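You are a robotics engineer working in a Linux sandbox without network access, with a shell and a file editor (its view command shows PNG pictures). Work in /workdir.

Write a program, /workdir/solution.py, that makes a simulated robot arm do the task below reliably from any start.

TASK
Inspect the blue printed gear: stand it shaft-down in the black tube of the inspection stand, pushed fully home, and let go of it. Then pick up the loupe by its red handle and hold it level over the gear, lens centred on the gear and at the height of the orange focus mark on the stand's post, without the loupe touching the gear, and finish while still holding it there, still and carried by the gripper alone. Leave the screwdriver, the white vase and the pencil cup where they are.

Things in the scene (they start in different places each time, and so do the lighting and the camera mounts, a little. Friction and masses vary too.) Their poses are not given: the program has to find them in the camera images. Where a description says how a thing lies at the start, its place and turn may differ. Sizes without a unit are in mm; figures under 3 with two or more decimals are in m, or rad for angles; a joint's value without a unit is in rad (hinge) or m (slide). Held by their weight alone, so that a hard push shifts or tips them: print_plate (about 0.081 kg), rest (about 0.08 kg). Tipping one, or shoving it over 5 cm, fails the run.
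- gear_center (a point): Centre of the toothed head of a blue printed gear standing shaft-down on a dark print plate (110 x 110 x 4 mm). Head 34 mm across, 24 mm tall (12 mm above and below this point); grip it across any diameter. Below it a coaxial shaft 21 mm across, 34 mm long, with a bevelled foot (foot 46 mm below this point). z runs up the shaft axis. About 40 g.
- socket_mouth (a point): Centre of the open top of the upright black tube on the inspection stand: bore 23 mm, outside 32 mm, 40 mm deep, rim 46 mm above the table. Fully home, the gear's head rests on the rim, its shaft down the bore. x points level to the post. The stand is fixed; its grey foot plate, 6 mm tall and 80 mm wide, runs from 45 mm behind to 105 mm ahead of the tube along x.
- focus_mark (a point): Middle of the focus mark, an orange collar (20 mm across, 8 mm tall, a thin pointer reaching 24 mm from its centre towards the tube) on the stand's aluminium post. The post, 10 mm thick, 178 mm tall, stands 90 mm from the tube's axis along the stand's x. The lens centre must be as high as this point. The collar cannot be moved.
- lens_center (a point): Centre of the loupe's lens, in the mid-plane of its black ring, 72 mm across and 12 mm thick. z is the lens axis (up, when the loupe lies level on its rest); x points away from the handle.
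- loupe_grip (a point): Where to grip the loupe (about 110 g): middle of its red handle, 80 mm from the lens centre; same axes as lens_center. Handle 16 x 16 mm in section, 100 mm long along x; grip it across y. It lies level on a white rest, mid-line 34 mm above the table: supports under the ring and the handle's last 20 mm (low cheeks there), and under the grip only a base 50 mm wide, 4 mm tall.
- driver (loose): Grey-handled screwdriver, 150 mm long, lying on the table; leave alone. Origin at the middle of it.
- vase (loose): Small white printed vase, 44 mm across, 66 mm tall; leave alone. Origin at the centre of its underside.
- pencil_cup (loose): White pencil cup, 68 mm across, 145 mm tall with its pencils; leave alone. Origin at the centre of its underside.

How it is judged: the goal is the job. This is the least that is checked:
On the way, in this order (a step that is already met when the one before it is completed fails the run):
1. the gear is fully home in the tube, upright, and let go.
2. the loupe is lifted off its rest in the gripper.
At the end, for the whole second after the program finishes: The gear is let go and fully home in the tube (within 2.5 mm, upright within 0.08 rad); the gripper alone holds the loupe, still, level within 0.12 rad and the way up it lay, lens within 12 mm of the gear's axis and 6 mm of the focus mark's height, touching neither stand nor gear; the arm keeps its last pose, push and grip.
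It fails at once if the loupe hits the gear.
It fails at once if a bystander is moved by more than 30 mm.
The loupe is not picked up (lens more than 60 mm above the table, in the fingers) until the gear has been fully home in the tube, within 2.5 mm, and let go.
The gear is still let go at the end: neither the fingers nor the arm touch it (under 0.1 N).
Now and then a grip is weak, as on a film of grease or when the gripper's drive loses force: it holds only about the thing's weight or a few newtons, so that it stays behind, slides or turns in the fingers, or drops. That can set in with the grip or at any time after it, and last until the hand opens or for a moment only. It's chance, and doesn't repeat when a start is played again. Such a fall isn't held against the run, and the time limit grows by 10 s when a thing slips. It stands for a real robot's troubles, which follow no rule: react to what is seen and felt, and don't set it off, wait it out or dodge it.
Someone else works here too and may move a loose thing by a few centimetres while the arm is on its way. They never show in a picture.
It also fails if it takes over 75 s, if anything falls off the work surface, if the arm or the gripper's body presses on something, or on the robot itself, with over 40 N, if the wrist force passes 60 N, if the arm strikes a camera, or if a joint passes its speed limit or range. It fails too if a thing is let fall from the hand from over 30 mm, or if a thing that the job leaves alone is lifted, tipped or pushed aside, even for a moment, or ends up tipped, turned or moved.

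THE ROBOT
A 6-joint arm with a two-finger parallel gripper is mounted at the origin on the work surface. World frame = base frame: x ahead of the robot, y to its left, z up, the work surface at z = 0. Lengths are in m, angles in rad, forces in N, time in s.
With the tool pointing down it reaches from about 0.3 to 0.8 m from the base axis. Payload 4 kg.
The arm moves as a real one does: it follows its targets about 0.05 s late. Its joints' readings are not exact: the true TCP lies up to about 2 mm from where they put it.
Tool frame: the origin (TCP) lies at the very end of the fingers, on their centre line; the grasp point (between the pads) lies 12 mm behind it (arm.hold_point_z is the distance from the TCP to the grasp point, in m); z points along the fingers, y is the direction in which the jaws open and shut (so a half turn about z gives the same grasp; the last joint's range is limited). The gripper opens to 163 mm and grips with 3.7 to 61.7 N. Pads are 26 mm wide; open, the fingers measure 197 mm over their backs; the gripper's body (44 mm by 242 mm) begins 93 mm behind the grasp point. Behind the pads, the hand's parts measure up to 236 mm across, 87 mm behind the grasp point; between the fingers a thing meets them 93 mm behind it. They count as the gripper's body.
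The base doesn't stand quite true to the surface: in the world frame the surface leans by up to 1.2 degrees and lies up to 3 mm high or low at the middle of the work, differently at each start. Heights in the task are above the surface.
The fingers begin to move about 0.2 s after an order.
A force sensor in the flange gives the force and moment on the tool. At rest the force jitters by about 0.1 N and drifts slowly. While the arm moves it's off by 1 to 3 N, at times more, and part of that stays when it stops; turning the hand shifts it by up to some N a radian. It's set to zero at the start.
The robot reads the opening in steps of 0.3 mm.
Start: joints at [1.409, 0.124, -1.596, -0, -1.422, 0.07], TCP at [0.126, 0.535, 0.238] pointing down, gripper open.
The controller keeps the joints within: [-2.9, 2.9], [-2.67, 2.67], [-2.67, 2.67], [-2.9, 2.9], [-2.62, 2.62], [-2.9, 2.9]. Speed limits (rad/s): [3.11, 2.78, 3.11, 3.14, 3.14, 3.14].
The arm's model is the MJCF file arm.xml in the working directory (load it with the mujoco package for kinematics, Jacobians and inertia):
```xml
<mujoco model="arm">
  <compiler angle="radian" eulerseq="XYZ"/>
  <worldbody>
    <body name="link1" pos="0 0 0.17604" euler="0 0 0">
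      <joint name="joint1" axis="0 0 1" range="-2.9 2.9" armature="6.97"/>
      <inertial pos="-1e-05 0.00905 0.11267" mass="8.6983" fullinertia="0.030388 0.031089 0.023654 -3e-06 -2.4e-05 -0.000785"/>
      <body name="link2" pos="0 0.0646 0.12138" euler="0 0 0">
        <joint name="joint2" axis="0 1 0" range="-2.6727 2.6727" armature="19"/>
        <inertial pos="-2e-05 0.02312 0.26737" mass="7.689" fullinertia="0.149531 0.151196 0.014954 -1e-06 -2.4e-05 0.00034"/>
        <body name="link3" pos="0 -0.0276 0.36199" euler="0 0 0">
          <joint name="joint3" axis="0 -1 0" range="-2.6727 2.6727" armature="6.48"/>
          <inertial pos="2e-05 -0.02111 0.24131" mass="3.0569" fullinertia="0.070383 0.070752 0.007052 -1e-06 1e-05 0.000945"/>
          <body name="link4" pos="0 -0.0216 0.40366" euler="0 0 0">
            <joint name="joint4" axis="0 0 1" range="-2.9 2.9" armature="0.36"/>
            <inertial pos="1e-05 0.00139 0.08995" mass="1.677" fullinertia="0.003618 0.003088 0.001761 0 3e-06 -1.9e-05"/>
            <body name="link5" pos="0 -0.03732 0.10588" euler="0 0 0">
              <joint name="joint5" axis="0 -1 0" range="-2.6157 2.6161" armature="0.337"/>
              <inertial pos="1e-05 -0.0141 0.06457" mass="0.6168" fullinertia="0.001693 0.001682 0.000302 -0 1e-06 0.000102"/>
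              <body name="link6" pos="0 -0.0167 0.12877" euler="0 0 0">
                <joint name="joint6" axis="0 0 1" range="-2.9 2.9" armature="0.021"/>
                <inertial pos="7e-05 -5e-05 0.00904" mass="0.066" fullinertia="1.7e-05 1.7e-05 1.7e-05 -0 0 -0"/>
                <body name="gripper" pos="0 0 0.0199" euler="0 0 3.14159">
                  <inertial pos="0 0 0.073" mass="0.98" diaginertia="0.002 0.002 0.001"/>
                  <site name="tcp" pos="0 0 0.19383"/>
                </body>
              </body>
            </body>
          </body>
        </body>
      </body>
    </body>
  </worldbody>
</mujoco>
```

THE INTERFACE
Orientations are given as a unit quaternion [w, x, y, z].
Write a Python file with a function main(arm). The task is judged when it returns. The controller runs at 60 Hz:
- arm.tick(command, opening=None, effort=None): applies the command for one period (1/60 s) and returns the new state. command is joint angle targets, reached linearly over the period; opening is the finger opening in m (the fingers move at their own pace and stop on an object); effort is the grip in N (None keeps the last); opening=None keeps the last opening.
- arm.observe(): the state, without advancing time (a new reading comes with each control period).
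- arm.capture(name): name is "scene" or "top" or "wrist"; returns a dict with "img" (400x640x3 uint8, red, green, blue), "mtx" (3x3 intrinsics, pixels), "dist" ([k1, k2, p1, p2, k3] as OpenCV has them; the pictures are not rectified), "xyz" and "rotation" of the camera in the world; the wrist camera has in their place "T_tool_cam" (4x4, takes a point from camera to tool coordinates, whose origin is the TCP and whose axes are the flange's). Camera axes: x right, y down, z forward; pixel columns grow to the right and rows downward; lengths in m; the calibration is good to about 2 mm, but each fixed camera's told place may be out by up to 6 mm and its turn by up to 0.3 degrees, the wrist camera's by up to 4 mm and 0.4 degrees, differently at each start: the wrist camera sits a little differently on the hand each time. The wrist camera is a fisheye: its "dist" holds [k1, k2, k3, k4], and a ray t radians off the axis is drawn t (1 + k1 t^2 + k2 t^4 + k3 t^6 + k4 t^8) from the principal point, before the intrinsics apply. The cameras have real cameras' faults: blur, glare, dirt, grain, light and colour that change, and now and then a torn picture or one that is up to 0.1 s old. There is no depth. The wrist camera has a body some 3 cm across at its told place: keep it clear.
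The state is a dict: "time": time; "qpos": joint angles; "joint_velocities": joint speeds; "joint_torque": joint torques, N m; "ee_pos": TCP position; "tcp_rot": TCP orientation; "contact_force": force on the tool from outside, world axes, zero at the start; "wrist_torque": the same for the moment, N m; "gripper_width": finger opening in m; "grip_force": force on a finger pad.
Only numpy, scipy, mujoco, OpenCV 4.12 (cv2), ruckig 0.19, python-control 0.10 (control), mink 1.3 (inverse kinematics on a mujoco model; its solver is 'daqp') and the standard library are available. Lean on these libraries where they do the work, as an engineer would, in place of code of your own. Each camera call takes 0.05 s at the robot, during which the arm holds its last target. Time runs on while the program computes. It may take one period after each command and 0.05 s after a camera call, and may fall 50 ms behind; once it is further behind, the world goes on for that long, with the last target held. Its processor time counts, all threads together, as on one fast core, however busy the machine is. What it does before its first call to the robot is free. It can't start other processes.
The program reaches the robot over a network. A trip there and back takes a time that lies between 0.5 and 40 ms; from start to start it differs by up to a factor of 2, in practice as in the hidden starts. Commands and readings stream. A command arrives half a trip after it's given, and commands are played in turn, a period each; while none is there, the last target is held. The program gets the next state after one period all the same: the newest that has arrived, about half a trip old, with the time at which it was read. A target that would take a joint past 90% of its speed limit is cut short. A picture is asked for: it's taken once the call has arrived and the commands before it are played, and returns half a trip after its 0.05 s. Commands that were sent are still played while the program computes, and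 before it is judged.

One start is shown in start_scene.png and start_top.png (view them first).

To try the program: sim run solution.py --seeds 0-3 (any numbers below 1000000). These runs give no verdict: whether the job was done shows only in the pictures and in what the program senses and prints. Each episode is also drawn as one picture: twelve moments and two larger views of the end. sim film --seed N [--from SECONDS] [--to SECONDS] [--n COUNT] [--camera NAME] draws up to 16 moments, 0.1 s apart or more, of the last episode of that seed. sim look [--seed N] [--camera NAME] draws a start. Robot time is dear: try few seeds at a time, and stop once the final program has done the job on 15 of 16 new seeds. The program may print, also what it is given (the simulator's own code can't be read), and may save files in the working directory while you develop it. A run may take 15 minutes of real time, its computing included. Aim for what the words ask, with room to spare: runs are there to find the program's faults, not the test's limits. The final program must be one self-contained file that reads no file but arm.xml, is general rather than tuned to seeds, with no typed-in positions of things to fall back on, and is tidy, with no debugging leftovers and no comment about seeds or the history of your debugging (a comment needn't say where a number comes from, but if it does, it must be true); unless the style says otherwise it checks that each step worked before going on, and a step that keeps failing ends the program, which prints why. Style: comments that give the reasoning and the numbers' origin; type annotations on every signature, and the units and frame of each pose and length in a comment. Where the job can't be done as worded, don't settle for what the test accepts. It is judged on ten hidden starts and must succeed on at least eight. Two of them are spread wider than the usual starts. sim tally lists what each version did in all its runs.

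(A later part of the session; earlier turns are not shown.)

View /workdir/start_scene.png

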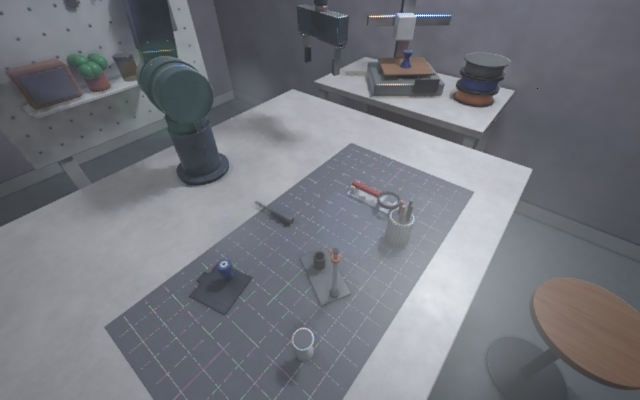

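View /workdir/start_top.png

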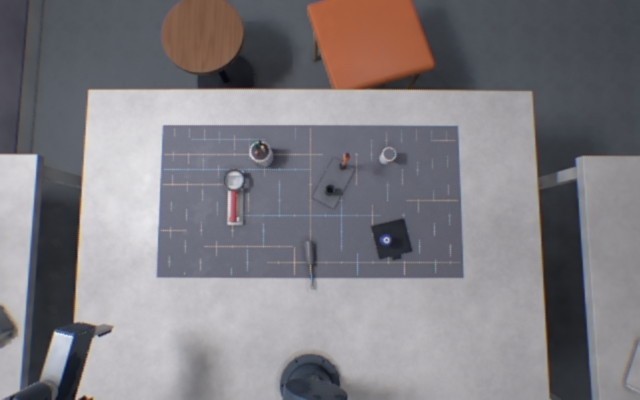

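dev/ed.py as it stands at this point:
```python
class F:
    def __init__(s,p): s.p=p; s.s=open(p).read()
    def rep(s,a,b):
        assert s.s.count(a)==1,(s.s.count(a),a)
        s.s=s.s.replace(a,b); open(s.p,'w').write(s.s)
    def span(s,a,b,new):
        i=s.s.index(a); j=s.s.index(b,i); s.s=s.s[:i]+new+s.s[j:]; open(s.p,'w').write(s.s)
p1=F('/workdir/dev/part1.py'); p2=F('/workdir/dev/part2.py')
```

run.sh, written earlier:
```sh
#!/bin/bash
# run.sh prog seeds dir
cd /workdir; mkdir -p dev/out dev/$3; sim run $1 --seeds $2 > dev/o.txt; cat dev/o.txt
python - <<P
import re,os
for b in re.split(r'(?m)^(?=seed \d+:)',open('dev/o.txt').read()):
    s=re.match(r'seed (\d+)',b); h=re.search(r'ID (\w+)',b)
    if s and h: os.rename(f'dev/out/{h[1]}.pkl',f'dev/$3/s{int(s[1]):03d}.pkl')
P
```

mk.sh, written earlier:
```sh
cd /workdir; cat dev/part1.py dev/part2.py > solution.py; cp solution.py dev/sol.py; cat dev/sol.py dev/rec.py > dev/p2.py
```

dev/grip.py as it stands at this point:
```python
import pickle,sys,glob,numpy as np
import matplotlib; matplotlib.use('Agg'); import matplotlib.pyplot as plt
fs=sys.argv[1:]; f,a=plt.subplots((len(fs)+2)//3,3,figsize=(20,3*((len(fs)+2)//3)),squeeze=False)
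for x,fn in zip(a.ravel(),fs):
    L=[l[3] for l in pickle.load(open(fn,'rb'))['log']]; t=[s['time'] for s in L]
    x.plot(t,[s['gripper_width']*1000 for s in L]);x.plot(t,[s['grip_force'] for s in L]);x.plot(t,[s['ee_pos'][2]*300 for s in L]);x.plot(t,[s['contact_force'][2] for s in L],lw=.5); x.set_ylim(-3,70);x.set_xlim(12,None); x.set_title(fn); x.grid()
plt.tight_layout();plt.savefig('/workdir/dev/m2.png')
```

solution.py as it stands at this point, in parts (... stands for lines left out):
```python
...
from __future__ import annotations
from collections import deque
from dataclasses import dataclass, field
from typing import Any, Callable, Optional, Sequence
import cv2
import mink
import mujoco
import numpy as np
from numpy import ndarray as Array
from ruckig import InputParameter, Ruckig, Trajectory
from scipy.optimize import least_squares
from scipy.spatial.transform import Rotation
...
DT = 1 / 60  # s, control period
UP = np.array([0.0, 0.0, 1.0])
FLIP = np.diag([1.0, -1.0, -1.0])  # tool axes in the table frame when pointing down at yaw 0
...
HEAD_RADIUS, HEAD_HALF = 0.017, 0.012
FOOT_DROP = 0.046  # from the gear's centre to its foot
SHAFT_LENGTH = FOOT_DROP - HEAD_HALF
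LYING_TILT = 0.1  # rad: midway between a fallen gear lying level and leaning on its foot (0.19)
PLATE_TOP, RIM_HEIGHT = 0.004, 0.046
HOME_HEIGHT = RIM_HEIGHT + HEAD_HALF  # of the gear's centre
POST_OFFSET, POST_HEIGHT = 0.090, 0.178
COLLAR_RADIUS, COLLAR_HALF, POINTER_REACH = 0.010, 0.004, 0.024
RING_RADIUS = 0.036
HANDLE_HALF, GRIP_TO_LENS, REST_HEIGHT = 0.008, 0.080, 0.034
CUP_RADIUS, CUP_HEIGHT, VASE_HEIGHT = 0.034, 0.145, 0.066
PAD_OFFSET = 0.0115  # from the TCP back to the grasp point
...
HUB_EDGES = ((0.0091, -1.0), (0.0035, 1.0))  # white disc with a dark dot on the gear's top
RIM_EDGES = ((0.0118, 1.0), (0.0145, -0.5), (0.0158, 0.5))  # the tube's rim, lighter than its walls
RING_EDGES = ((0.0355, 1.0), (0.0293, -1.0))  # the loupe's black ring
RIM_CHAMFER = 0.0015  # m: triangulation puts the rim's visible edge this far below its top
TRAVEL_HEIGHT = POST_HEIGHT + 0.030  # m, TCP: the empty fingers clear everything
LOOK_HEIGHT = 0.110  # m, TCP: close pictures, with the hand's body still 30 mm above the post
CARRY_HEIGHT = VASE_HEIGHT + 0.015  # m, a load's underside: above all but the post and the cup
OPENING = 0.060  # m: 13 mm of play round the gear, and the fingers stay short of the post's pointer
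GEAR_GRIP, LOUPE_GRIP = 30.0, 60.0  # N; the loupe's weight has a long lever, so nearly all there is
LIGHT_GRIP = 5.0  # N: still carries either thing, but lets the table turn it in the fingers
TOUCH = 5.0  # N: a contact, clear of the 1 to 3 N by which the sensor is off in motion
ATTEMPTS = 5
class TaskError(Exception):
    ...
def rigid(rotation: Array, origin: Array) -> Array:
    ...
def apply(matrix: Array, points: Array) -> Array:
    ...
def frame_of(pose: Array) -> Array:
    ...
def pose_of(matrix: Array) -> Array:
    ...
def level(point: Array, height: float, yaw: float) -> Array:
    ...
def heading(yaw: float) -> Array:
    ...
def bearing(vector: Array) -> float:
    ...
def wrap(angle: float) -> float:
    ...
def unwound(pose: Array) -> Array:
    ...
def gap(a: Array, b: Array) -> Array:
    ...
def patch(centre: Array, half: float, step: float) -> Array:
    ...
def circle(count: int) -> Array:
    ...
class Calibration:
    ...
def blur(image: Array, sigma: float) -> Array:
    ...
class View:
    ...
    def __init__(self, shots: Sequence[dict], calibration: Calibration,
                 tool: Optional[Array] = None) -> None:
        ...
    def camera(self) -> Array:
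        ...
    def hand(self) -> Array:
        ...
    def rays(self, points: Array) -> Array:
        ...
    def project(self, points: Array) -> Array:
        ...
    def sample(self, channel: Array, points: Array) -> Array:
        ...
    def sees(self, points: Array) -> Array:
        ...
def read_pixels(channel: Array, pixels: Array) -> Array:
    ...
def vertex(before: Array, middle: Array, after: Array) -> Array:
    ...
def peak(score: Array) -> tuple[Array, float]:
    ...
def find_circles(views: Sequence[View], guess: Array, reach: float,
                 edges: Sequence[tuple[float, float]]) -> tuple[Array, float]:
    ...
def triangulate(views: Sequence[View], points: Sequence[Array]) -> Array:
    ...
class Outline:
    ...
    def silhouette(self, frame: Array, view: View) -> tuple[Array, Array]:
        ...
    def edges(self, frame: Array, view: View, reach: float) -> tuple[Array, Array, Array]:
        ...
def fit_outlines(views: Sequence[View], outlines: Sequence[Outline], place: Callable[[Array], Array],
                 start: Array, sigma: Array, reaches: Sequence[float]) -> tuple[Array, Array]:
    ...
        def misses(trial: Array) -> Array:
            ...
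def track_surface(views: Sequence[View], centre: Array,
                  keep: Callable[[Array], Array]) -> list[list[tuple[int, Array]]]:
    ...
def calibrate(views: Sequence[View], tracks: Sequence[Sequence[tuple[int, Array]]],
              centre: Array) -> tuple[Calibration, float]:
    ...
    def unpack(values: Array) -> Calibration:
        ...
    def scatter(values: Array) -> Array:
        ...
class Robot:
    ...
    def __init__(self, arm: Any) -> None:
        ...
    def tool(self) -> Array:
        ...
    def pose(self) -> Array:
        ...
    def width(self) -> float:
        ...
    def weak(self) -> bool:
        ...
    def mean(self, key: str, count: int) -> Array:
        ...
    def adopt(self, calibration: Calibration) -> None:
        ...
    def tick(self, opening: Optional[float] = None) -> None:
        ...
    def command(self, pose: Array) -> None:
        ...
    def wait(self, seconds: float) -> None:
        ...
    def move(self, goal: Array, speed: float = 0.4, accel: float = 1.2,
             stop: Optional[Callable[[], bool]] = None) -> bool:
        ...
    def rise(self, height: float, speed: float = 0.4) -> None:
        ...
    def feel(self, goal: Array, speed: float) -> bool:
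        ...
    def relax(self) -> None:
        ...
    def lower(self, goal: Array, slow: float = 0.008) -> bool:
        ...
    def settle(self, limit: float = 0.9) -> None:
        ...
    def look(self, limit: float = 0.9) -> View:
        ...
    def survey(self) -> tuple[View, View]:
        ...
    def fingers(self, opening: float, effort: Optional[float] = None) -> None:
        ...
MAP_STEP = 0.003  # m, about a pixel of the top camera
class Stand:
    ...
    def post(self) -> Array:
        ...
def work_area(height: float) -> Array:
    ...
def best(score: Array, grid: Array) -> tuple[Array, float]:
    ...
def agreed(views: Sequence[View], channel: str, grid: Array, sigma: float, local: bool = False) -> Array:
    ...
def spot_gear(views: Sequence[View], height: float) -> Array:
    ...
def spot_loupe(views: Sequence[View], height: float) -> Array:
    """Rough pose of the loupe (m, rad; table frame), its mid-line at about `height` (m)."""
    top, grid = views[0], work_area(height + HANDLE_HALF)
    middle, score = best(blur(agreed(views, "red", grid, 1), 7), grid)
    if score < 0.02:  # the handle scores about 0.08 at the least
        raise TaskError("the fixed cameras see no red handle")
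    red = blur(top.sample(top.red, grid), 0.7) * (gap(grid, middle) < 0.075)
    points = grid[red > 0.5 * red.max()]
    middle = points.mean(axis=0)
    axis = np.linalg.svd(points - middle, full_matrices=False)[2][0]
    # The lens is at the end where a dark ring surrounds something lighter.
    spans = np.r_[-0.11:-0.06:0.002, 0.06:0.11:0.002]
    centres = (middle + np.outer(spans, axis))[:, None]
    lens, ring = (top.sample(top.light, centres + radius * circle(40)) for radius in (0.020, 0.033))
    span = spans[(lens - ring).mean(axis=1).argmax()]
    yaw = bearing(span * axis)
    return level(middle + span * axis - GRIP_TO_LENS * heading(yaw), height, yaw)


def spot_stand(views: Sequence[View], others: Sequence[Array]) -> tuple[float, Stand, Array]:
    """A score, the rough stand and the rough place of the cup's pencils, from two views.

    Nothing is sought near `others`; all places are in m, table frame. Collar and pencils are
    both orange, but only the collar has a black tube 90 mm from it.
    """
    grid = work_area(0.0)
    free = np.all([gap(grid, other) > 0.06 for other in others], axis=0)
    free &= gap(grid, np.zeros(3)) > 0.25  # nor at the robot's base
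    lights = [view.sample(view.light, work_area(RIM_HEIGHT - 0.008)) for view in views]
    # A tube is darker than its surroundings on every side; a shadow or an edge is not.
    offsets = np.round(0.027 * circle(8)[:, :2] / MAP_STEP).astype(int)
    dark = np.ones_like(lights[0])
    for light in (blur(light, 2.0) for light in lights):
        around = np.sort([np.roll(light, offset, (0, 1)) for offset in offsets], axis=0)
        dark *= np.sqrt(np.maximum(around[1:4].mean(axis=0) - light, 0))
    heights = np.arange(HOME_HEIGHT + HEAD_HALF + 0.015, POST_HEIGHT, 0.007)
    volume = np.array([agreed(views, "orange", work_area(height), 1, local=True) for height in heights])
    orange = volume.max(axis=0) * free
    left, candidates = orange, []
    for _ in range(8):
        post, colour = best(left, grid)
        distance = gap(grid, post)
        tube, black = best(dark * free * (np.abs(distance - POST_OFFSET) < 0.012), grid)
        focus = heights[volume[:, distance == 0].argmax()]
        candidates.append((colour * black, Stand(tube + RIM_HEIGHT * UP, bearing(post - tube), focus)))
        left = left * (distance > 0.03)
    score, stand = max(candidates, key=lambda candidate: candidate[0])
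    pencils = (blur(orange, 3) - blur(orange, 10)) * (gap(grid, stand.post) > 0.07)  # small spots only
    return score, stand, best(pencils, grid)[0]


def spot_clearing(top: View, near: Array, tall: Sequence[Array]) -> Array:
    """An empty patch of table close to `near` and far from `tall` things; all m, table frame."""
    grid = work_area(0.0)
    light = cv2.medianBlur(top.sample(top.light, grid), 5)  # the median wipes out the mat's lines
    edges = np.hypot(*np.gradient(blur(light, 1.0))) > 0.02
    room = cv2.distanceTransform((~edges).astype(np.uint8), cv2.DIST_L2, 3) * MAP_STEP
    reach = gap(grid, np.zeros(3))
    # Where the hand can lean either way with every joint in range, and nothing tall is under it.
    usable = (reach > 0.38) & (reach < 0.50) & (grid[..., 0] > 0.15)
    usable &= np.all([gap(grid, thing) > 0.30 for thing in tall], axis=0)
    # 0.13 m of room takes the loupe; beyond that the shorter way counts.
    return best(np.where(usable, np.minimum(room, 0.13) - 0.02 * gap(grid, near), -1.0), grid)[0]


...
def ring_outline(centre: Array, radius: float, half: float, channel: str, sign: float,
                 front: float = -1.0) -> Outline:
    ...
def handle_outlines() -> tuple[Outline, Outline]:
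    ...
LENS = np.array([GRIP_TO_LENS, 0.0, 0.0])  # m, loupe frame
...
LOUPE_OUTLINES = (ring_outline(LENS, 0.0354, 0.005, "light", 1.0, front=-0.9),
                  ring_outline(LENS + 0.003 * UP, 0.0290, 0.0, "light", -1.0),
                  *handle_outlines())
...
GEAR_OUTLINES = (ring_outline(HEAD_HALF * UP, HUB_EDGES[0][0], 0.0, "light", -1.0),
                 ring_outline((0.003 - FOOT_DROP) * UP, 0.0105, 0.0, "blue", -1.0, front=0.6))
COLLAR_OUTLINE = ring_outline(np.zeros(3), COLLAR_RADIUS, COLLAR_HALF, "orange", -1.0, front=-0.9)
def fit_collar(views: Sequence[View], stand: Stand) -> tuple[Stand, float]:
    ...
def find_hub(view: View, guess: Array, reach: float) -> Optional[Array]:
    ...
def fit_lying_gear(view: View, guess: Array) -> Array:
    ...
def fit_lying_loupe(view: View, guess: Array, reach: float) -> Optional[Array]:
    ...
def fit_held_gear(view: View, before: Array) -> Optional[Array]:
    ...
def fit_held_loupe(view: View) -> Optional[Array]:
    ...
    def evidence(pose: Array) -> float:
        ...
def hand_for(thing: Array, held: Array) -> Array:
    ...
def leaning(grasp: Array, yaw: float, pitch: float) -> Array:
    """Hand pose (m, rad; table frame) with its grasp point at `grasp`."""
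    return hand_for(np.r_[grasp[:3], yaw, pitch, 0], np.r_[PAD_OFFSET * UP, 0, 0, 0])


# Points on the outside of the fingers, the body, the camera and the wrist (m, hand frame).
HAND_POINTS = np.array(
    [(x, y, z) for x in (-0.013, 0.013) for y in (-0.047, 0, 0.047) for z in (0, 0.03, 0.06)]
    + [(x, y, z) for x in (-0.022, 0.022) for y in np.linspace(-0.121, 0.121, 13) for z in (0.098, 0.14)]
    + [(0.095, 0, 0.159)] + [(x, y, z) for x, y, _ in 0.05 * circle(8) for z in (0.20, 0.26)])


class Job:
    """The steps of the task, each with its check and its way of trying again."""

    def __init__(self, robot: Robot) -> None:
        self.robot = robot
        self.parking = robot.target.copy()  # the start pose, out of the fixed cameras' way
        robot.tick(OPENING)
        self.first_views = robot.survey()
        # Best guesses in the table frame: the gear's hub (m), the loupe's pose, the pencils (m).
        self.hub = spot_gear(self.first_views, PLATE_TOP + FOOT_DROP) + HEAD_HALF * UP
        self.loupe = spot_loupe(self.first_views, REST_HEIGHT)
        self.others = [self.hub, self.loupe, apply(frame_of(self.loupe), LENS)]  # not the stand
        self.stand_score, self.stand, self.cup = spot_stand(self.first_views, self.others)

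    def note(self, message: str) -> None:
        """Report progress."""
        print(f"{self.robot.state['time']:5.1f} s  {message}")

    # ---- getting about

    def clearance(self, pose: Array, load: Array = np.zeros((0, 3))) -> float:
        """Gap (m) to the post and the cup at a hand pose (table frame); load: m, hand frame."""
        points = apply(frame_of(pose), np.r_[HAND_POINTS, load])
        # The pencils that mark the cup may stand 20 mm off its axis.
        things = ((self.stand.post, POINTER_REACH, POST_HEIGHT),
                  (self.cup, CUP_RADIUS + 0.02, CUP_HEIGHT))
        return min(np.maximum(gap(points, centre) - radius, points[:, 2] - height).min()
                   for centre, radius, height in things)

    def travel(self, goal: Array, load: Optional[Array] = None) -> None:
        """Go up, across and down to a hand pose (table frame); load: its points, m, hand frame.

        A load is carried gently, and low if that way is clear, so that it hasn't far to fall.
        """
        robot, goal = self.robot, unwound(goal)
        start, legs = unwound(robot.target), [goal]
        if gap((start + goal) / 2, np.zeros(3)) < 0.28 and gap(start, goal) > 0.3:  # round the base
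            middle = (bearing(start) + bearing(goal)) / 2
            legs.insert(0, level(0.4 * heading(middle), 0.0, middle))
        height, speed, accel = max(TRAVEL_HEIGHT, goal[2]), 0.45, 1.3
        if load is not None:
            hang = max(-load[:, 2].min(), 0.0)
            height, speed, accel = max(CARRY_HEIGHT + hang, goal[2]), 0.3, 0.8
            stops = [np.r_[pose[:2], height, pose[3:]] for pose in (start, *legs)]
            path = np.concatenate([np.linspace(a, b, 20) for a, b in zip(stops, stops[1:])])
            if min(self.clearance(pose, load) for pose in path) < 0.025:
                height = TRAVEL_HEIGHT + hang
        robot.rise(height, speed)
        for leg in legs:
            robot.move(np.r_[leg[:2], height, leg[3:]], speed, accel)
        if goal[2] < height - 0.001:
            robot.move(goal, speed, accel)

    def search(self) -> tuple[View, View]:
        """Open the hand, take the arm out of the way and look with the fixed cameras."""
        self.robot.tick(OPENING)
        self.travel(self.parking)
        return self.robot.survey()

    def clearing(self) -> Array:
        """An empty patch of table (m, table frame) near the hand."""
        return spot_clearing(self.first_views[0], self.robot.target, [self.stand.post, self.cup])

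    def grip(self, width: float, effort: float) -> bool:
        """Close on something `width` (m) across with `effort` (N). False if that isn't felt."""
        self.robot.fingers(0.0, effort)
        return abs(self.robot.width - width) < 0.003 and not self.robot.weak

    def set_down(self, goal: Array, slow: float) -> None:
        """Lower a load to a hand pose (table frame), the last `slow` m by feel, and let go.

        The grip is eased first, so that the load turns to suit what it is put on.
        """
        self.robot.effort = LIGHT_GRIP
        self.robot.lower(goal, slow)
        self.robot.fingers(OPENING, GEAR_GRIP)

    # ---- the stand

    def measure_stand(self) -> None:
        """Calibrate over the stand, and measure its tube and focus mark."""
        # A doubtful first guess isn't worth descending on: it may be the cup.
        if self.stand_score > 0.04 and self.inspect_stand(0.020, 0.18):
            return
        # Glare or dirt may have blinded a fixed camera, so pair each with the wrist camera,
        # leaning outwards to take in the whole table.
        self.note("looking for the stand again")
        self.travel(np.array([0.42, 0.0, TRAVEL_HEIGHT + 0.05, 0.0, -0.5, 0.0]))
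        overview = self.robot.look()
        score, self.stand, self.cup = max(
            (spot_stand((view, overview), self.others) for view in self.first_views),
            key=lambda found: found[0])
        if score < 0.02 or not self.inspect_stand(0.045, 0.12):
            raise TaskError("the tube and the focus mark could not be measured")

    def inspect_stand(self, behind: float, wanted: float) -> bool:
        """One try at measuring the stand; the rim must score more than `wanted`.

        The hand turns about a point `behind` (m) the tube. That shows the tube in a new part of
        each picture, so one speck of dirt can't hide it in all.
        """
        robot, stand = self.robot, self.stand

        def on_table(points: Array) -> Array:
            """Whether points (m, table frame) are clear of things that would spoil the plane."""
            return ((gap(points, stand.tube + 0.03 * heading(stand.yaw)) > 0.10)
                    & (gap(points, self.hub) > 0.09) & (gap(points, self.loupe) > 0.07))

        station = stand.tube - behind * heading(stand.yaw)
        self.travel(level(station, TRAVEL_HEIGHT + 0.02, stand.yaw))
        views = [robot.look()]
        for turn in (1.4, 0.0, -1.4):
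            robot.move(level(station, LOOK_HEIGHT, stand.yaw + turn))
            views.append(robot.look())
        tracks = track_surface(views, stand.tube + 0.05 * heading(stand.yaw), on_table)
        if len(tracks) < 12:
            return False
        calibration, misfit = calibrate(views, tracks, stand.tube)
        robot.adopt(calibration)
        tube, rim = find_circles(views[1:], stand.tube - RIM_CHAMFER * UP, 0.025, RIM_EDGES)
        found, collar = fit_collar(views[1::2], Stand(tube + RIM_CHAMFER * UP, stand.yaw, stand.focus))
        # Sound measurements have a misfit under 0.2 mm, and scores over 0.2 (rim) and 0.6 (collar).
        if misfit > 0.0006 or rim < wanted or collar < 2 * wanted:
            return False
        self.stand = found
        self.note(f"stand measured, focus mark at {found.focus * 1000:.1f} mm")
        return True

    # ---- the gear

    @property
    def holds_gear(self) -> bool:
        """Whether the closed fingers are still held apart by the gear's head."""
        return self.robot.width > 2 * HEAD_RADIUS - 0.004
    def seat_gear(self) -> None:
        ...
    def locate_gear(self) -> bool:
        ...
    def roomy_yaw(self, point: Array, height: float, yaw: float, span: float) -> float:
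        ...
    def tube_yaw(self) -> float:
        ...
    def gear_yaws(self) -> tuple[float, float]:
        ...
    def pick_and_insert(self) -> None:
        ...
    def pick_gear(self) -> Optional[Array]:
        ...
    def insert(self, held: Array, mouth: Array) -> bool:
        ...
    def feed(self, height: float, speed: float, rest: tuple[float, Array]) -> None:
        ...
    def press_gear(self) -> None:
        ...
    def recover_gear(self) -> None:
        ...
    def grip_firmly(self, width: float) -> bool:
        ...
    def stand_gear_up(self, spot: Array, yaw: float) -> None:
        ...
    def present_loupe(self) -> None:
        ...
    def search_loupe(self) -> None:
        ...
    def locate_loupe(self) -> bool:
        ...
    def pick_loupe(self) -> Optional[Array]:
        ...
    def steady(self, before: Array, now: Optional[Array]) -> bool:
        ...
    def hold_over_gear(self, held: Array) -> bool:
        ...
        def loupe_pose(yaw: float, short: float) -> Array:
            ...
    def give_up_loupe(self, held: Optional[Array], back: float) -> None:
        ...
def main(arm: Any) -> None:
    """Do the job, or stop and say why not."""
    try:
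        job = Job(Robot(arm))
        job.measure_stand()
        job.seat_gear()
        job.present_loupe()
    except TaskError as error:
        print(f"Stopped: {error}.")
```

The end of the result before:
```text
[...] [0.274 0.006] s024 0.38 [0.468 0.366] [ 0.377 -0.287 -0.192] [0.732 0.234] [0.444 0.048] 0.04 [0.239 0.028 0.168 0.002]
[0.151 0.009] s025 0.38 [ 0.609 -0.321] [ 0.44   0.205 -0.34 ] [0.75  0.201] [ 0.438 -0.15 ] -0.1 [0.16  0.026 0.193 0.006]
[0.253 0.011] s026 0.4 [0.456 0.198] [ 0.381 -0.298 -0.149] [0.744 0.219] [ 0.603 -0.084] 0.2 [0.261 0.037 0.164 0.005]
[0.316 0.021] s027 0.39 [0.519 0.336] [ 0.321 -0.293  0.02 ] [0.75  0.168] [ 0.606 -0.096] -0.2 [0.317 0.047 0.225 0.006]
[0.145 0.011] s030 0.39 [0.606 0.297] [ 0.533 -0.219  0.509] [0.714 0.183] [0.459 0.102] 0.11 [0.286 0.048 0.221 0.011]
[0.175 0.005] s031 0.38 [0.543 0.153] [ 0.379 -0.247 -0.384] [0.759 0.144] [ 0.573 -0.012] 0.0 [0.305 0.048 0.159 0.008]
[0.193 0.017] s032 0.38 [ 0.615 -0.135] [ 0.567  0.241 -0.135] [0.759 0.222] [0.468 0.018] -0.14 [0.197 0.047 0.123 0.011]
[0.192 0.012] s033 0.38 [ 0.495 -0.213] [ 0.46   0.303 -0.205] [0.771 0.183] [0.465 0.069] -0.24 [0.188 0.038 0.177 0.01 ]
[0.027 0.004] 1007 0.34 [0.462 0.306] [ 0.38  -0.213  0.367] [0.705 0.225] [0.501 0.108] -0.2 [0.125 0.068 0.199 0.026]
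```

```bash
cd /workdir/dev; python - <<'E'
from ed import *
p2.rep("# the handle scores about 0.08 at the least","# the handle scores over 0.1")
p2.rep("        # A doubtful first guess isn't worth descending on: it may be the cup.\n","        # A doubtful first guess isn't worth descending on: the cup scores up to 0.03.\n")
E
sh mk.sh; cd ..; sed 's/^        if score < 0.02 or not self.inspect/        print(score, self.stand, self.cup)\n&/' dev/p2.py > dev/p4.py; dev/run.sh dev/p4.py 1007 c | grep -v -E "drawn|printed|ID"; sed -i 's/self.stand_score > 0.04/False/; s/^        job.seat_gear()/        return/' dev/p4.py; dev/run.sh dev/p4.py 11,14,21 c | grep -v -E "drawn|printed|ID"
```

```text
seed 1007: ran (44.1 s, 0.93 s of it while the program computed)
  peaks (forces smoothed over 0.04 s; joint_speed as a share of its limit): {'wrist_N': 9.82, 'joint_speed': 0.69}
      0.0 s  looking for the stand again
    0.17077991887947164 Stand(tube=array([0.501, 0.111, 0.046]), yaw=-0.34555558058171165, focus=np.float64(0.14800000000000005)) [ 0.408 -0.132  0.   ]
     10.2 s  stand measured, focus mark at 132.1 mm
     29.3 s  gear home, its top at 69.5 mm
     42.6 s  loupe in place, 1.4 mm and 0.005 rad off
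1 run
seed 11: ran (12.17 s, 0.68 s of it while the program computed)
  peaks (forces smoothed over 0.04 s; joint_speed as a share of its limit): {'wrist_N': 1.65, 'joint_speed': 0.69}
      0.0 s  looking for the stand again
    0.07199600611590995 Stand(tube=array([ 0.42 , -0.123,  0.046]), yaw=-0.3805063771123649, focus=np.float64(0.10600000000000001)) [0.675 0.201 0.   ]
     10.6 s  stand measured, focus mark at 117.2 mm
seed 14: ran (11.96 s, 0.7 s of it while the program computed)
  peaks (forces smoothed over 0.04 s; joint_speed as a share of its limit): {'wrist_N': 2.21, 'joint_speed': 0.75}
      0.0 s  looking for the stand again
    0.289003813951485 Stand(tube=array([0.63 , 0.033, 0.046]), yaw=0.3868757177310286, focus=np.float64(0.14100000000000004)) [0.807 0.213 0.   ]
     10.4 s  stand measured, focus mark at 144.5 mm
seed 21: ran (12.17 s, 0.7 s of it while the program computed)
  peaks (forces smoothed over 0.04 s; joint_speed as a share of its limit): {'wrist_N': 2.06, 'joint_speed': 0.69}
      0.0 s  looking for the stand again
    0.27087519151791284 Stand(tube=array([0.564, 0.093, 0.046]), yaw=-0.3805063771123649, focus=np.float64(0.10600000000000001)) [0.783 0.162 0.   ]
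     10.6 s  stand measured, focus mark at 131.0 mm
3 run
```

```bash
cd /workdir/dev; python - <<'E'
from ed import *
p2.span("def spot_stand(","def spot_clearing",'''def clear_of(grid: Array, others: Sequence[Array]) -> Array:
    """Which points of a grid are away from `others` and from the robot's base; m, table frame."""
    return np.all([gap(grid, other) > 0.06 for other in others], axis=0) & (gap(grid, np.zeros(3)) > 0.25)


def spot_stand(views: Sequence[View], others: Sequence[Array]) -> tuple[float, Stand]:
    """A score and the rough stand, from two views, away from `others` (m, table frame).

    Collar and pencils are both orange, but only the collar has a black tube 90 mm from it.
    """
    grid = work_area(0.0)
    free = clear_of(grid, others)
    lights = [view.sample(view.light, work_area(RIM_HEIGHT - 0.008)) for view in views]
    # A tube is darker than its surroundings on most sides; a shadow's edge is not.
    offsets = np.round(0.027 * circle(8)[:, :2] / MAP_STEP).astype(int)
    dark = np.ones_like(lights[0])
    for light in (blur(light, 2.0) for light in lights):
        around = np.sort([np.roll(light, offset, (0, 1)) for offset in offsets], axis=0)
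        dark *= np.sqrt(np.maximum(around[1:4].mean(axis=0) - light, 0))
    heights = np.arange(HOME_HEIGHT + HEAD_HALF + 0.015, POST_HEIGHT, 0.007)
    volume = np.array([agreed(views, "orange", work_area(height), 1, local=True) for height in heights])
    orange, candidates = volume.max(axis=0) * free, []
    for _ in range(8):
        post, colour = best(orange, grid)
        distance = gap(grid, post)
        tube, black = best(dark * free * (np.abs(distance - POST_OFFSET) < 0.012), grid)
        focus = heights[volume[:, distance == 0].argmax()]
        candidates.append((colour * black, Stand(tube + RIM_HEIGHT * UP, bearing(post - tube), focus)))
        orange = orange * (distance > 0.03)
    return max(candidates, key=lambda candidate: candidate[0])


def spot_cup(views: Sequence[View], others: Sequence[Array]) -> Array:
    """Rough place of the cup's orange pencils, away from `others`; m, table frame."""
    grid = work_area(0.0)
    orange = np.max([agreed(views, "orange", work_area(height), 1, local=True)
                     for height in CUP_HEIGHT - np.arange(0.005, 0.06, 0.01)], axis=0)
    orange *= clear_of(grid, others)
    return best(blur(orange, 3) - blur(orange, 10), grid)[0]  # a small spot, not a wide tint


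''')
p2.span("        # Best guesses in the table","    def note",'''        # Best guesses in the table frame: the gear's hub (m) and the loupe's pose (m, rad).
        self.hub = spot_gear(self.first_views, PLATE_TOP + FOOT_DROP) + HEAD_HALF * UP
        self.loupe = spot_loupe(self.first_views, REST_HEIGHT)
        known = [self.hub, self.loupe, apply(frame_of(self.loupe), LENS)]
        self.stand = self.measure_stand(known)
        self.note(f"stand measured, focus mark at {self.stand.focus * 1000:.1f} mm")
        self.cup = spot_cup(self.first_views, [*known, self.stand.post])  # m, table frame

''')
p2.rep('''    def __init__(self, robot: Robot) -> None:
''','''    def __init__(self, robot: Robot) -> None:
        """Find everything, and measure the stand."""
''')
p2.span("    def measure_stand","        def on_table",'''    def measure_stand(self, others: Sequence[Array]) -> Stand:
        """Find the stand, away from `others` (m, table frame); calibrate over it and measure it."""
        score, guess = spot_stand(self.first_views, others)
        # A doubtful first guess isn't worth descending on: the cup scores up to 0.03.
        stand = self.inspect_stand(guess, 0.020, 0.18) if score > 0.04 else None
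        if stand is None:
            # Glare or dirt may have blinded a fixed camera, so pair each with the wrist camera,
            # from a place ahead of the base where, leaning outwards, it takes in the work area.
            self.note("looking for the stand again")
            self.travel(np.array([0.42, 0.0, TRAVEL_HEIGHT + 0.05, 0.0, -0.5, 0.0]))
            overview = self.robot.look()
            score, guess = max((spot_stand((view, overview), others) for view in self.first_views),
                               key=lambda found: found[0])
            stand = self.inspect_stand(guess, 0.045, 0.12) if score > 0.02 else None
        if stand is None:
            raise TaskError("the tube and the focus mark could not be measured")
        return stand

    def inspect_stand(self, stand: Stand, behind: float, wanted: float) -> Optional[Stand]:
        """One try at measuring a roughly known stand; None if the rim scores less than `wanted`.

        The hand turns about a point `behind` (m) the tube. That shows the tube in a new part of
        each picture, so one speck of dirt can't hide it in all.
        """
        robot = self.robot

''')
p2.rep('''        if len(tracks) < 12:
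            return False''','''        if len(tracks) < 12:
            return None''')
p2.span("        if misfit > 0.0006","    # ---- the gear",'''        return found if misfit < 0.0006 and rim > wanted and collar > 2 * wanted else None

''')
p2.rep("        job.measure_stand()\n","")
E
sh mk.sh; python -m pyflakes ../solution.py; awk 'length>106' ../solution.py; python - <<'E'
from sol import *
import pickle,glob
for fn in sorted(glob.glob('fix/*.pkl')):
    d=pickle.load(open(fn,'rb')); c=Calibration(); f=[View(d[n],c) for n in('top','scene')]
    g,l=spot_gear(f,.05),spot_loupe(f,.034); k=[g,l,apply(frame_of(l),LENS)]; sc,st=spot_stand(f,k); print(spot_cup(f,k+[st.post])[:2].round(2),end=' ')
import ast
t=ast.parse(open('../solution.py').read())
print([n.name for n in ast.walk(t) if isinstance(n,ast.FunctionDef) and (n.returns is None or any(a.annotation is None and a.arg!='self' for a in n.args.args))])
E
cd ..; sim run solution.py --seeds 2000-2007 | grep -v -E "printed"; sim run solution.py --seeds 2008-2015 | grep -v -E "printed"
```

```text
[0.7  0.22] [0.76 0.25] [0.73 0.18] [0.75 0.24] [0.76 0.2 ] [0.74 0.17] [0.79 0.22] [0.74 0.2 ] [0.72 0.23] [0.77 0.22] [0.77 0.23] [0.68 0.2 ] [0.8  0.22] [0.74 0.2 ] [0.79 0.21] [0.74 0.22] [0.74 0.23] [0.77 0.18] [0.74 0.2 ] [0.74 0.18] [0.71 0.23] [0.77 0.16] [0.75 0.2 ] [0.75 0.21] [0.73 0.23] [0.75 0.2 ] [0.74 0.22] [0.75 0.17] [0.71 0.18] [0.76 0.14] [0.76 0.22] [0.77 0.18] [0.71 0.23] []
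seed 2000: ran (41.27 s, 0.49 s of it while the program computed)
  peaks (forces smoothed over 0.04 s; joint_speed as a share of its limit): {'wrist_N': 11.24, 'joint_speed': 0.69}
      7.7 s  stand measured, focus mark at 152.6 mm
     27.7 s  gear home, its top at 70.1 mm
     39.9 s  loupe in place, 1.7 mm and 0.008 rad off
seed 2001: ran (43.88 s, 0.57 s of it while the program computed)
  peaks (forces smoothed over 0.04 s; joint_speed as a share of its limit): {'wrist_N': 8.12, 'joint_speed': 0.69}
      8.3 s  stand measured, focus mark at 154.8 mm
     27.4 s  gear home, its top at 69.9 mm
     34.4 s  weak grip on the loupe, taking it again
     42.5 s  loupe in place, 1.3 mm and 0.002 rad off
seed 2002: ran (43.64 s, 0.64 s of it while the program computed)
  peaks (forces smoothed over 0.04 s; joint_speed as a share of its limit): {'wrist_N': 8.16, 'joint_speed': 0.69}
      8.0 s  stand measured, focus mark at 127.2 mm
     16.3 s  weak grip on the gear, taking it again
     29.8 s  gear home, its top at 69.6 mm
     42.3 s  loupe in place, 1.3 mm and 0.001 rad off
seed 2003: ran (41.41 s, 0.56 s of it while the program computed)
  peaks (forces smoothed over 0.04 s; joint_speed as a share of its limit): {'wrist_N': 11.84, 'joint_speed': 0.69}
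      8.0 s  stand measured, focus mark at 122.7 mm
     28.6 s  gear home, its top at 69.5 mm
     40.0 s  loupe in place, 1.4 mm and 0.006 rad off
seed 2004: ran (41.91 s, 0.57 s of it while the program computed)
  peaks (forces smoothed over 0.04 s; joint_speed as a share of its limit): {'wrist_N': 10.95, 'joint_speed': 0.69}
      8.4 s  stand measured, focus mark at 137.7 mm
     29.0 s  gear home, its top at 69.6 mm
     40.5 s  loupe in place, 1.3 mm and 0.003 rad off
seed 2005: ran (44.29 s, 0.7 s of it while the program computed)
  peaks (forces smoothed over 0.04 s; joint_speed as a share of its limit): {'wrist_N': 9.35, 'joint_speed': 0.69}
      7.9 s  stand measured, focus mark at 134.9 mm
     27.3 s  gear home, its top at 69.8 mm
     43.0 s  loupe in place, 2.1 mm and 0.000 rad off
seed 2006: ran (42.29 s, 0.56 s of it while the program computed)
  peaks (forces smoothed over 0.04 s; joint_speed as a share of its limit): {'wrist_N': 8.73, 'joint_speed': 0.69}
      8.4 s  stand measured, focus mark at 117.6 mm
     29.3 s  gear home, its top at 70.2 mm
     41.0 s  loupe in place, 1.4 mm and 0.003 rad off
seed 2007: ran (40.82 s, 0.62 s of it while the program computed)
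  peaks (forces smoothed over 0.04 s; joint_speed as a share of its limit): {'wrist_N': 8.91, 'joint_speed': 0.69}
      8.1 s  stand measured, focus mark at 143.2 mm
     27.8 s  gear home, its top at 69.9 mm
     39.5 s  loupe in place, 1.5 mm and 0.004 rad off
seed 2000 drawn, picture: /workdir/pics/film_118_2000.png
seed 2001 drawn, picture: /workdir/pics/film_118_2001.png
seed 2002 drawn, picture: /workdir/pics/film_118_2002.png
seed 2003 drawn, picture: /workdir/pics/film_118_2003.png
seed 2004 drawn, picture: /workdir/pics/film_118_2004.png
seed 2005 drawn, picture: /workdir/pics/film_118_2005.png
seed 2006 drawn, picture: /workdir/pics/film_118_2006.png
seed 2007 drawn, picture: /workdir/pics/film_118_2007.png
8 run
seed 2008: ran (44.97 s, 0.47 s of it while the program computed)
  peaks (forces smoothed over 0.04 s; joint_speed as a share of its limit): {'wrist_N': 10.5, 'joint_speed': 0.69}
      7.6 s  stand measured, focus mark at 139.4 mm
     16.4 s  weak grip on the gear, taking it again
     32.3 s  gear home, its top at 69.6 mm
     43.6 s  loupe in place, 1.1 mm and 0.003 rad off
seed 2009: ran (45.06 s, 0.58 s of it while the program computed)
  peaks (forces smoothed over 0.04 s; joint_speed as a share of its limit): {'wrist_N': 11.04, 'joint_speed': 0.69}
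      7.8 s  stand measured, focus mark at 141.7 mm
     16.2 s  weak grip on the gear, taking it again
     30.7 s  gear home, its top at 69.8 mm
     43.7 s  loupe in place, 1.4 mm and 0.004 rad off
seed 2010: ran (39.89 s, 0.62 s of it while the program computed)
  peaks (forces smoothed over 0.04 s; joint_speed as a share of its limit): {'wrist_N': 8.06, 'joint_speed': 0.69}
      7.9 s  stand measured, focus mark at 144.8 mm
     26.6 s  gear home, its top at 69.8 mm
     38.5 s  loupe in place, 1.1 mm and 0.010 rad off
seed 2011: ran (40.48 s, 0.66 s of it while the program computed)
  peaks (forces smoothed over 0.04 s; joint_speed as a share of its limit): {'wrist_N': 7.89, 'joint_speed': 0.69}
      8.2 s  stand measured, focus mark at 141.8 mm
     26.9 s  gear home, its top at 69.6 mm
     39.1 s  loupe in place, 1.2 mm and 0.000 rad off
seed 2012: ran (39.96 s, 0.58 s of it while the program computed)
  peaks (forces smoothed over 0.04 s; joint_speed as a share of its limit): {'wrist_N': 11.85, 'joint_speed': 0.69}
      7.5 s  stand measured, focus mark at 129.8 mm
     26.2 s  gear home, its top at 69.6 mm
     38.6 s  loupe in place, 1.1 mm and 0.001 rad off
seed 2013: ran (42.84 s, 0.57 s of it while the program computed)
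  peaks (forces smoothed over 0.04 s; joint_speed as a share of its limit): {'wrist_N': 11.76, 'joint_speed': 0.69}
      8.0 s  stand measured, focus mark at 136.4 mm
     27.7 s  gear home, its top at 70.0 mm
     41.5 s  loupe in place, 1.1 mm and 0.003 rad off
seed 2014: ran (41.16 s, 0.39 s of it while the program computed)
  peaks (forces smoothed over 0.04 s; joint_speed as a share of its limit): {'wrist_N': 7.58, 'joint_speed': 0.69}
      8.6 s  stand measured, focus mark at 140.0 mm
     27.2 s  gear home, its top at 69.6 mm
     39.8 s  loupe in place, 0.5 mm and 0.002 rad off
seed 2015: ran (41.16 s, 0.49 s of it while the program computed)
  peaks (forces smoothed over 0.04 s; joint_speed as a share of its limit): {'wrist_N': 6.59, 'joint_speed': 0.69}
      8.1 s  stand measured, focus mark at 139.9 mm
     28.1 s  gear home, its top at 69.0 mm
     39.8 s  loupe in place, 1.4 mm and 0.004 rad off
seed 2008 drawn, picture: /workdir/pics/film_126_2008.png
seed 2009 drawn, picture: /workdir/pics/film_126_2009.png
seed 2010 drawn, picture: /workdir/pics/film_126_2010.png
seed 2011 drawn, picture: /workdir/pics/film_126_2011.png
seed 2012 drawn, picture: /workdir/pics/film_126_2012.png
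seed 2013 drawn, picture: /workdir/pics/film_126_2013.png
seed 2014 drawn, picture: /workdir/pics/film_126_2014.png
seed 2015 drawn, picture: /workdir/pics/film_126_2015.png
8 run
```

```bash
cd /workdir; sim run solution.py --seeds 1007 | grep -v printed; python - <<'E'
import cv2,numpy as np
T=[]
for s in range(2000,2016):
    im=cv2.imread(f'pics/film_{118 if s<2008 else 126}_{s}.png'); t=np.vstack([im[40:225,20:280],im[490:675,920:1180]]); t=np.hstack([t,cv2.resize(im[700:1000,210:380],(210,370))]); cv2.putText(t,str(s),(5,20),0,.6,(0,255,255),2); T.append(t)
cv2.imwrite('dev/m2.png',np.vstack([np.hstack(T[i:i+4]) for i in range(0,16,4)]))
E
sim tally solution.py | tail -12; grep -n -i -E "seed|debug|pickle|open\(" solution.py
```

View /workdir/dev/m2.png

```text
seed 1007: ran (42.93 s, 0.76 s of it while the program computed)
  peaks (forces smoothed over 0.04 s; joint_speed as a share of its limit): {'wrist_N': 10.39, 'joint_speed': 0.69}
      0.0 s  looking for the stand again
     10.2 s  stand measured, focus mark at 132.1 mm
     29.5 s  gear home, its top at 69.4 mm
     41.6 s  loupe in place, 1.5 mm and 0.001 rad off
seed 1007 drawn, picture: /workdir/pics/film_127_1007.png
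1 run
version 20, dev/p4.py: 1 runs, on seeds 25; peak wrist force 12 N, highest fall 1 mm, largest shift of a thing to be left alone 0 mm
version 21, dev/p4.py: 1 runs, on seeds 26; peak wrist force 3 N, highest fall 0 mm, largest shift of a thing to be left alone 0 mm
version 22, dev/p4.py: 1 runs, on seeds 23; peak wrist force 4 N, highest fall 0 mm, largest shift of a thing to be left alone 0 mm
version 23, dev/p4.py: 1 runs, on seeds 26; peak wrist force 7 N, highest fall 0 mm, largest shift of a thing to be left alone 0 mm
version 24, dev/p4.py: 1 runs, on seeds 27; peak wrist force 8 N, highest fall 0 mm, largest shift of a thing to be left alone 0 mm
version 25, dev/p4.py: 2 runs, on seeds 5,12; peak wrist force 11 N, highest fall 154 mm, largest shift of a thing to be left alone 0 mm
version 26, dev/p2.py: 4 runs, on seeds 30-33; peak wrist force 12 N, highest fall 0 mm, largest shift of a thing to be left alone 0 mm
version 27, solution.py: 16 runs, on seeds 1000-1015; peak wrist force 13 N, highest fall 0 mm, largest shift of a thing to be left alone 0 mm
version 28, dev/p4.py: 1 runs, on seeds 1007; peak wrist force 2 N, highest fall 0 mm, largest shift of a thing to be left alone 0 mm
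version 29, dev/p4.py: 1 runs, on seeds 1007; peak wrist force 10 N, highest fall 0 mm, largest shift of a thing to be left alone 0 mm
version 30, dev/p4.py: 3 runs, on seeds 11,14,21; peak wrist force 2 N, highest fall 0 mm, largest shift of a thing to be left alone 0 mm
version 31, solution.py as it stands: 17 runs, on seeds 1007,2000-2015; peak wrist force 12 N, highest fall 0 mm, largest shift of a thing to be left alone 0 mm
```

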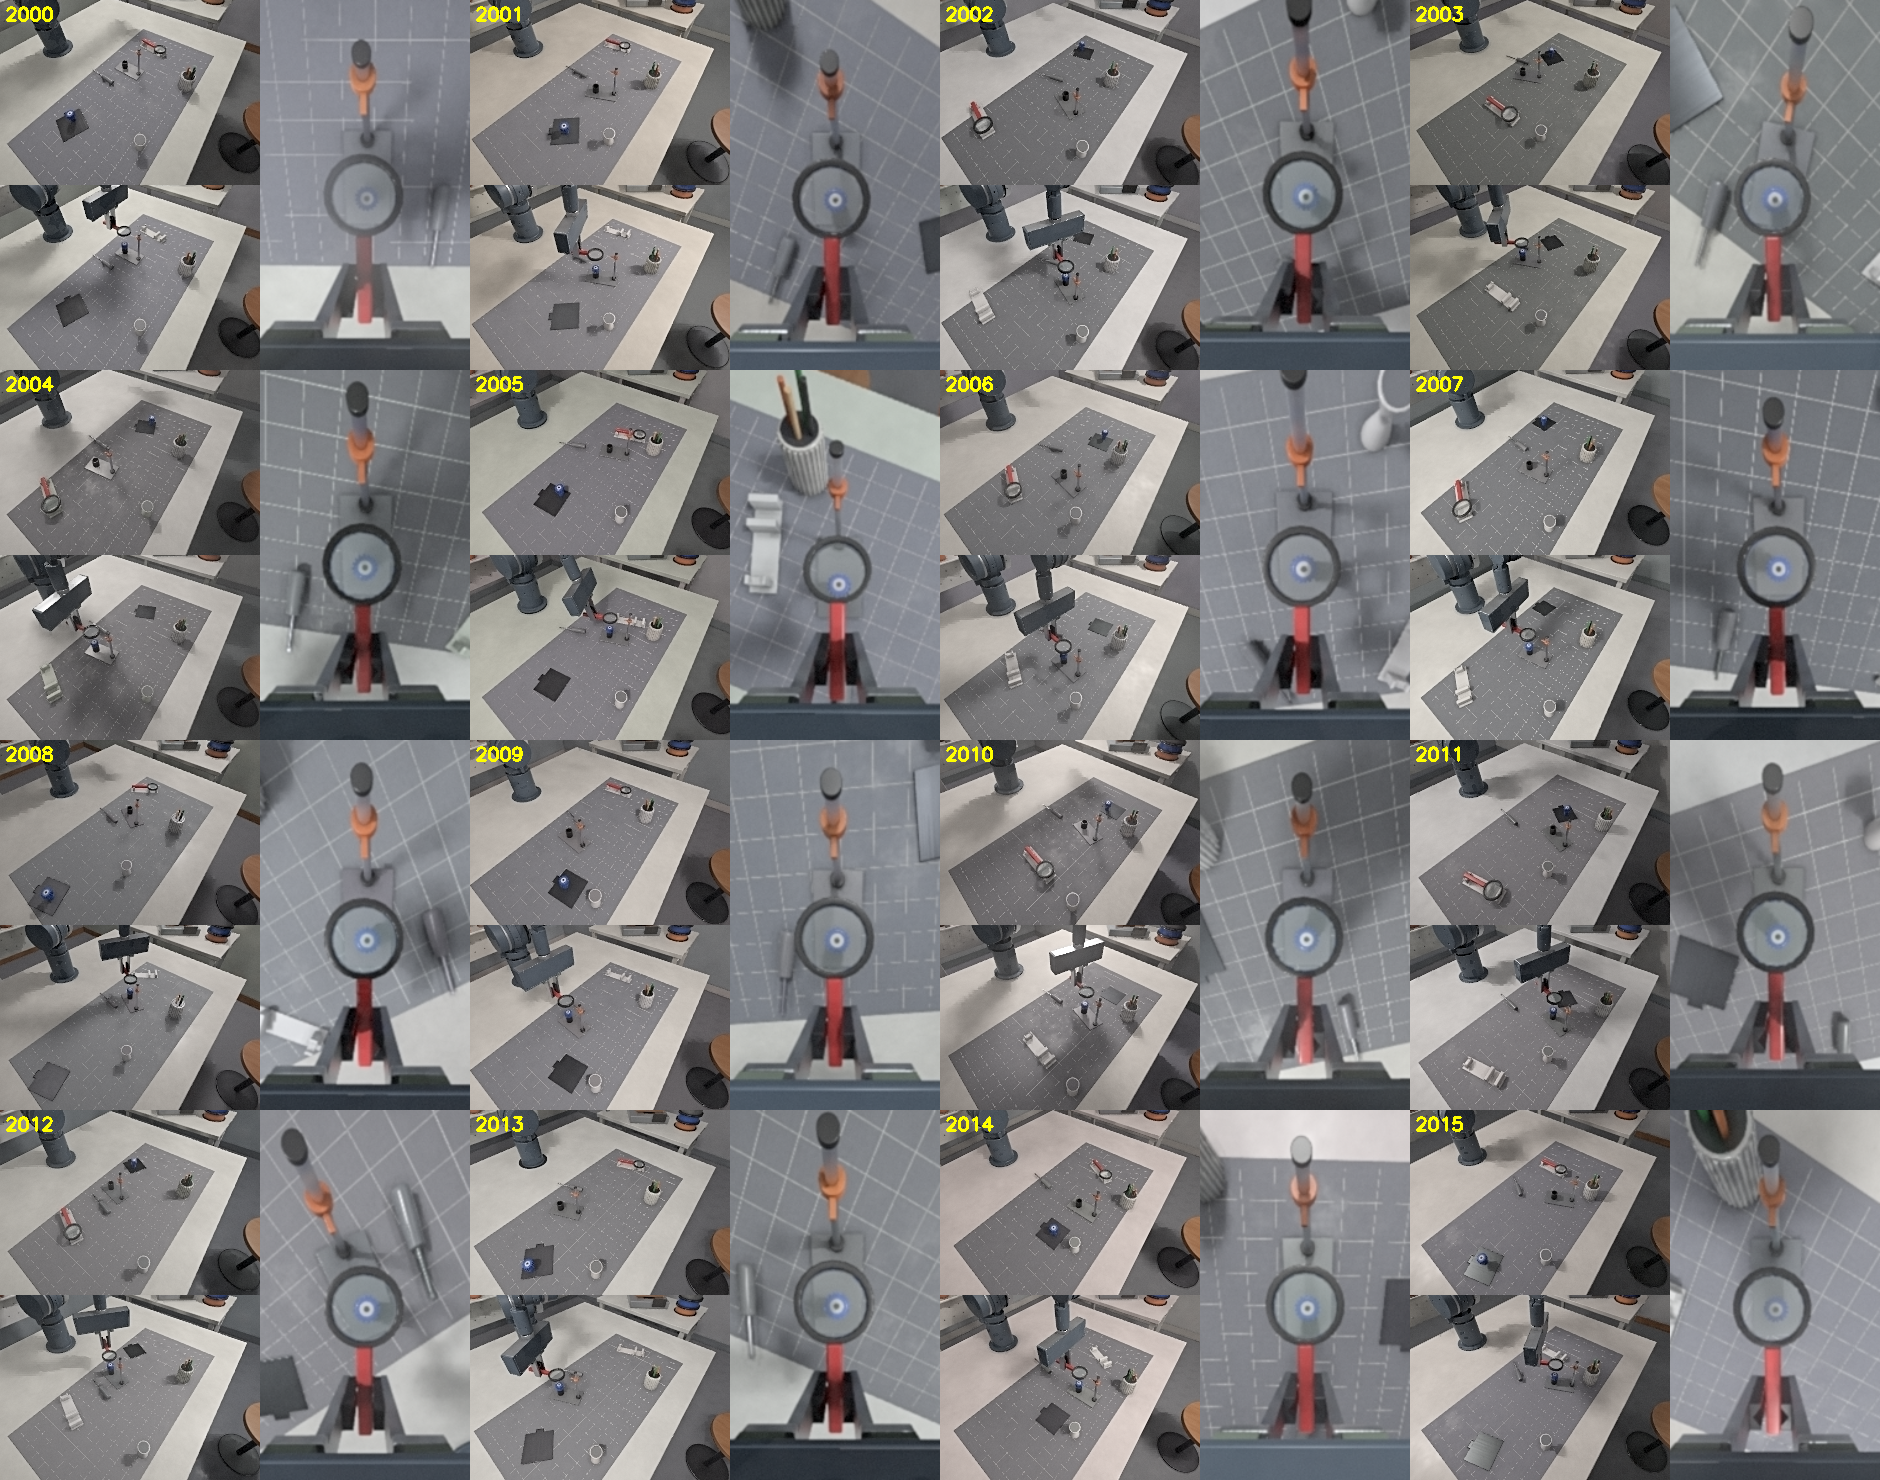

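```bash
cd /workdir; sim tally | head -22; python -c "
import cv2
im=cv2.imread('pics/film_118_2005.png'); cv2.imwrite('dev/m.png',cv2.resize(im[800:1000,780:1030],None,fx=4,fy=4,interpolation=cv2.INTER_CUBIC))"
```

View /workdir/dev/m.png

```text
versions 1-19: 78 runs
version 20, dev/p4.py: 1 runs, on seeds 25; peak wrist force 12 N, highest fall 1 mm, largest shift of a thing to be left alone 0 mm
version 21, dev/p4.py: 1 runs, on seeds 26; peak wrist force 3 N, highest fall 0 mm, largest shift of a thing to be left alone 0 mm
version 22, dev/p4.py: 1 runs, on seeds 23; peak wrist force 4 N, highest fall 0 mm, largest shift of a thing to be left alone 0 mm
version 23, dev/p4.py: 1 runs, on seeds 26; peak wrist force 7 N, highest fall 0 mm, largest shift of a thing to be left alone 0 mm
version 24, dev/p4.py: 1 runs, on seeds 27; peak wrist force 8 N, highest fall 0 mm, largest shift of a thing to be left alone 0 mm
version 25, dev/p4.py: 2 runs, on seeds 5,12; peak wrist force 11 N, highest fall 154 mm, largest shift of a thing to be left alone 0 mm
version 26, dev/p2.py: 4 runs, on seeds 30-33; peak wrist force 12 N, highest fall 0 mm, largest shift of a thing to be left alone 0 mm
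version 27, solution.py: 16 runs, on seeds 1000-1015; peak wrist force 13 N, highest fall 0 mm, largest shift of a thing to be left alone 0 mm
version 28, dev/p4.py: 1 runs, on seeds 1007; peak wrist force 2 N, highest fall 0 mm, largest shift of a thing to be left alone 0 mm
version 29, dev/p4.py: 1 runs, on seeds 1007; peak wrist force 10 N, highest fall 0 mm, largest shift of a thing to be left alone 0 mm
version 30, dev/p4.py: 3 runs, on seeds 11,14,21; peak wrist force 2 N, highest fall 0 mm, largest shift of a thing to be left alone 0 mm
version 31, solution.py as it stands: 17 runs, on seeds 1007,2000-2015; peak wrist force 12 N, highest fall 0 mm, largest shift of a thing to be left alone 0 mm
```

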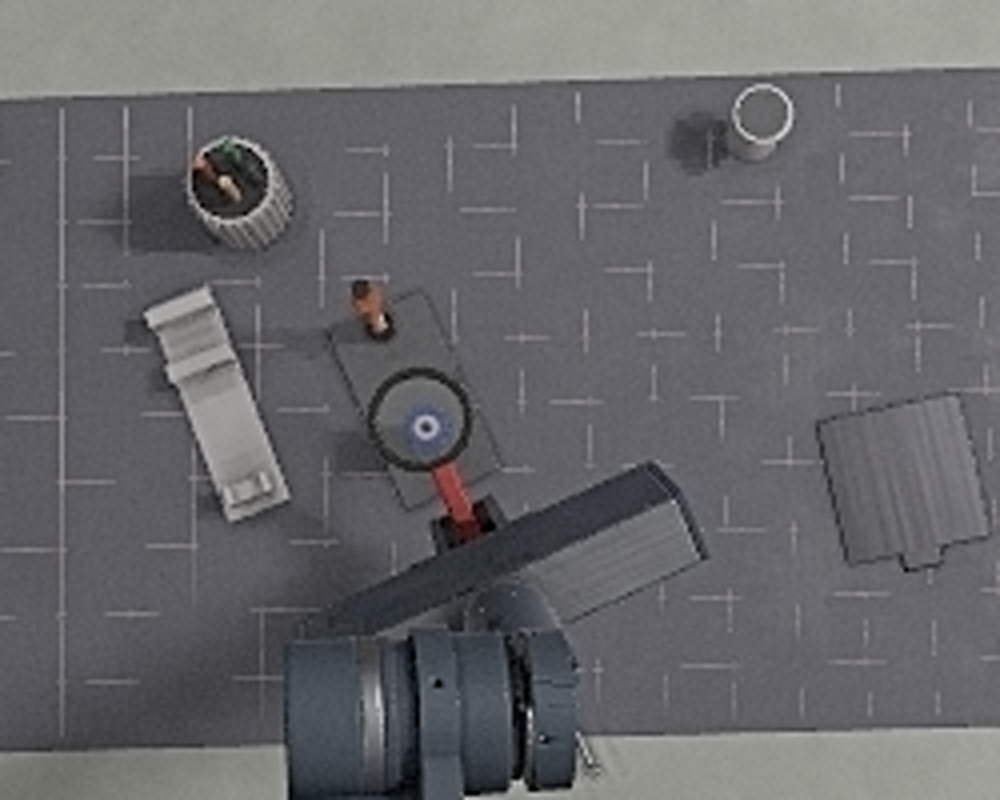

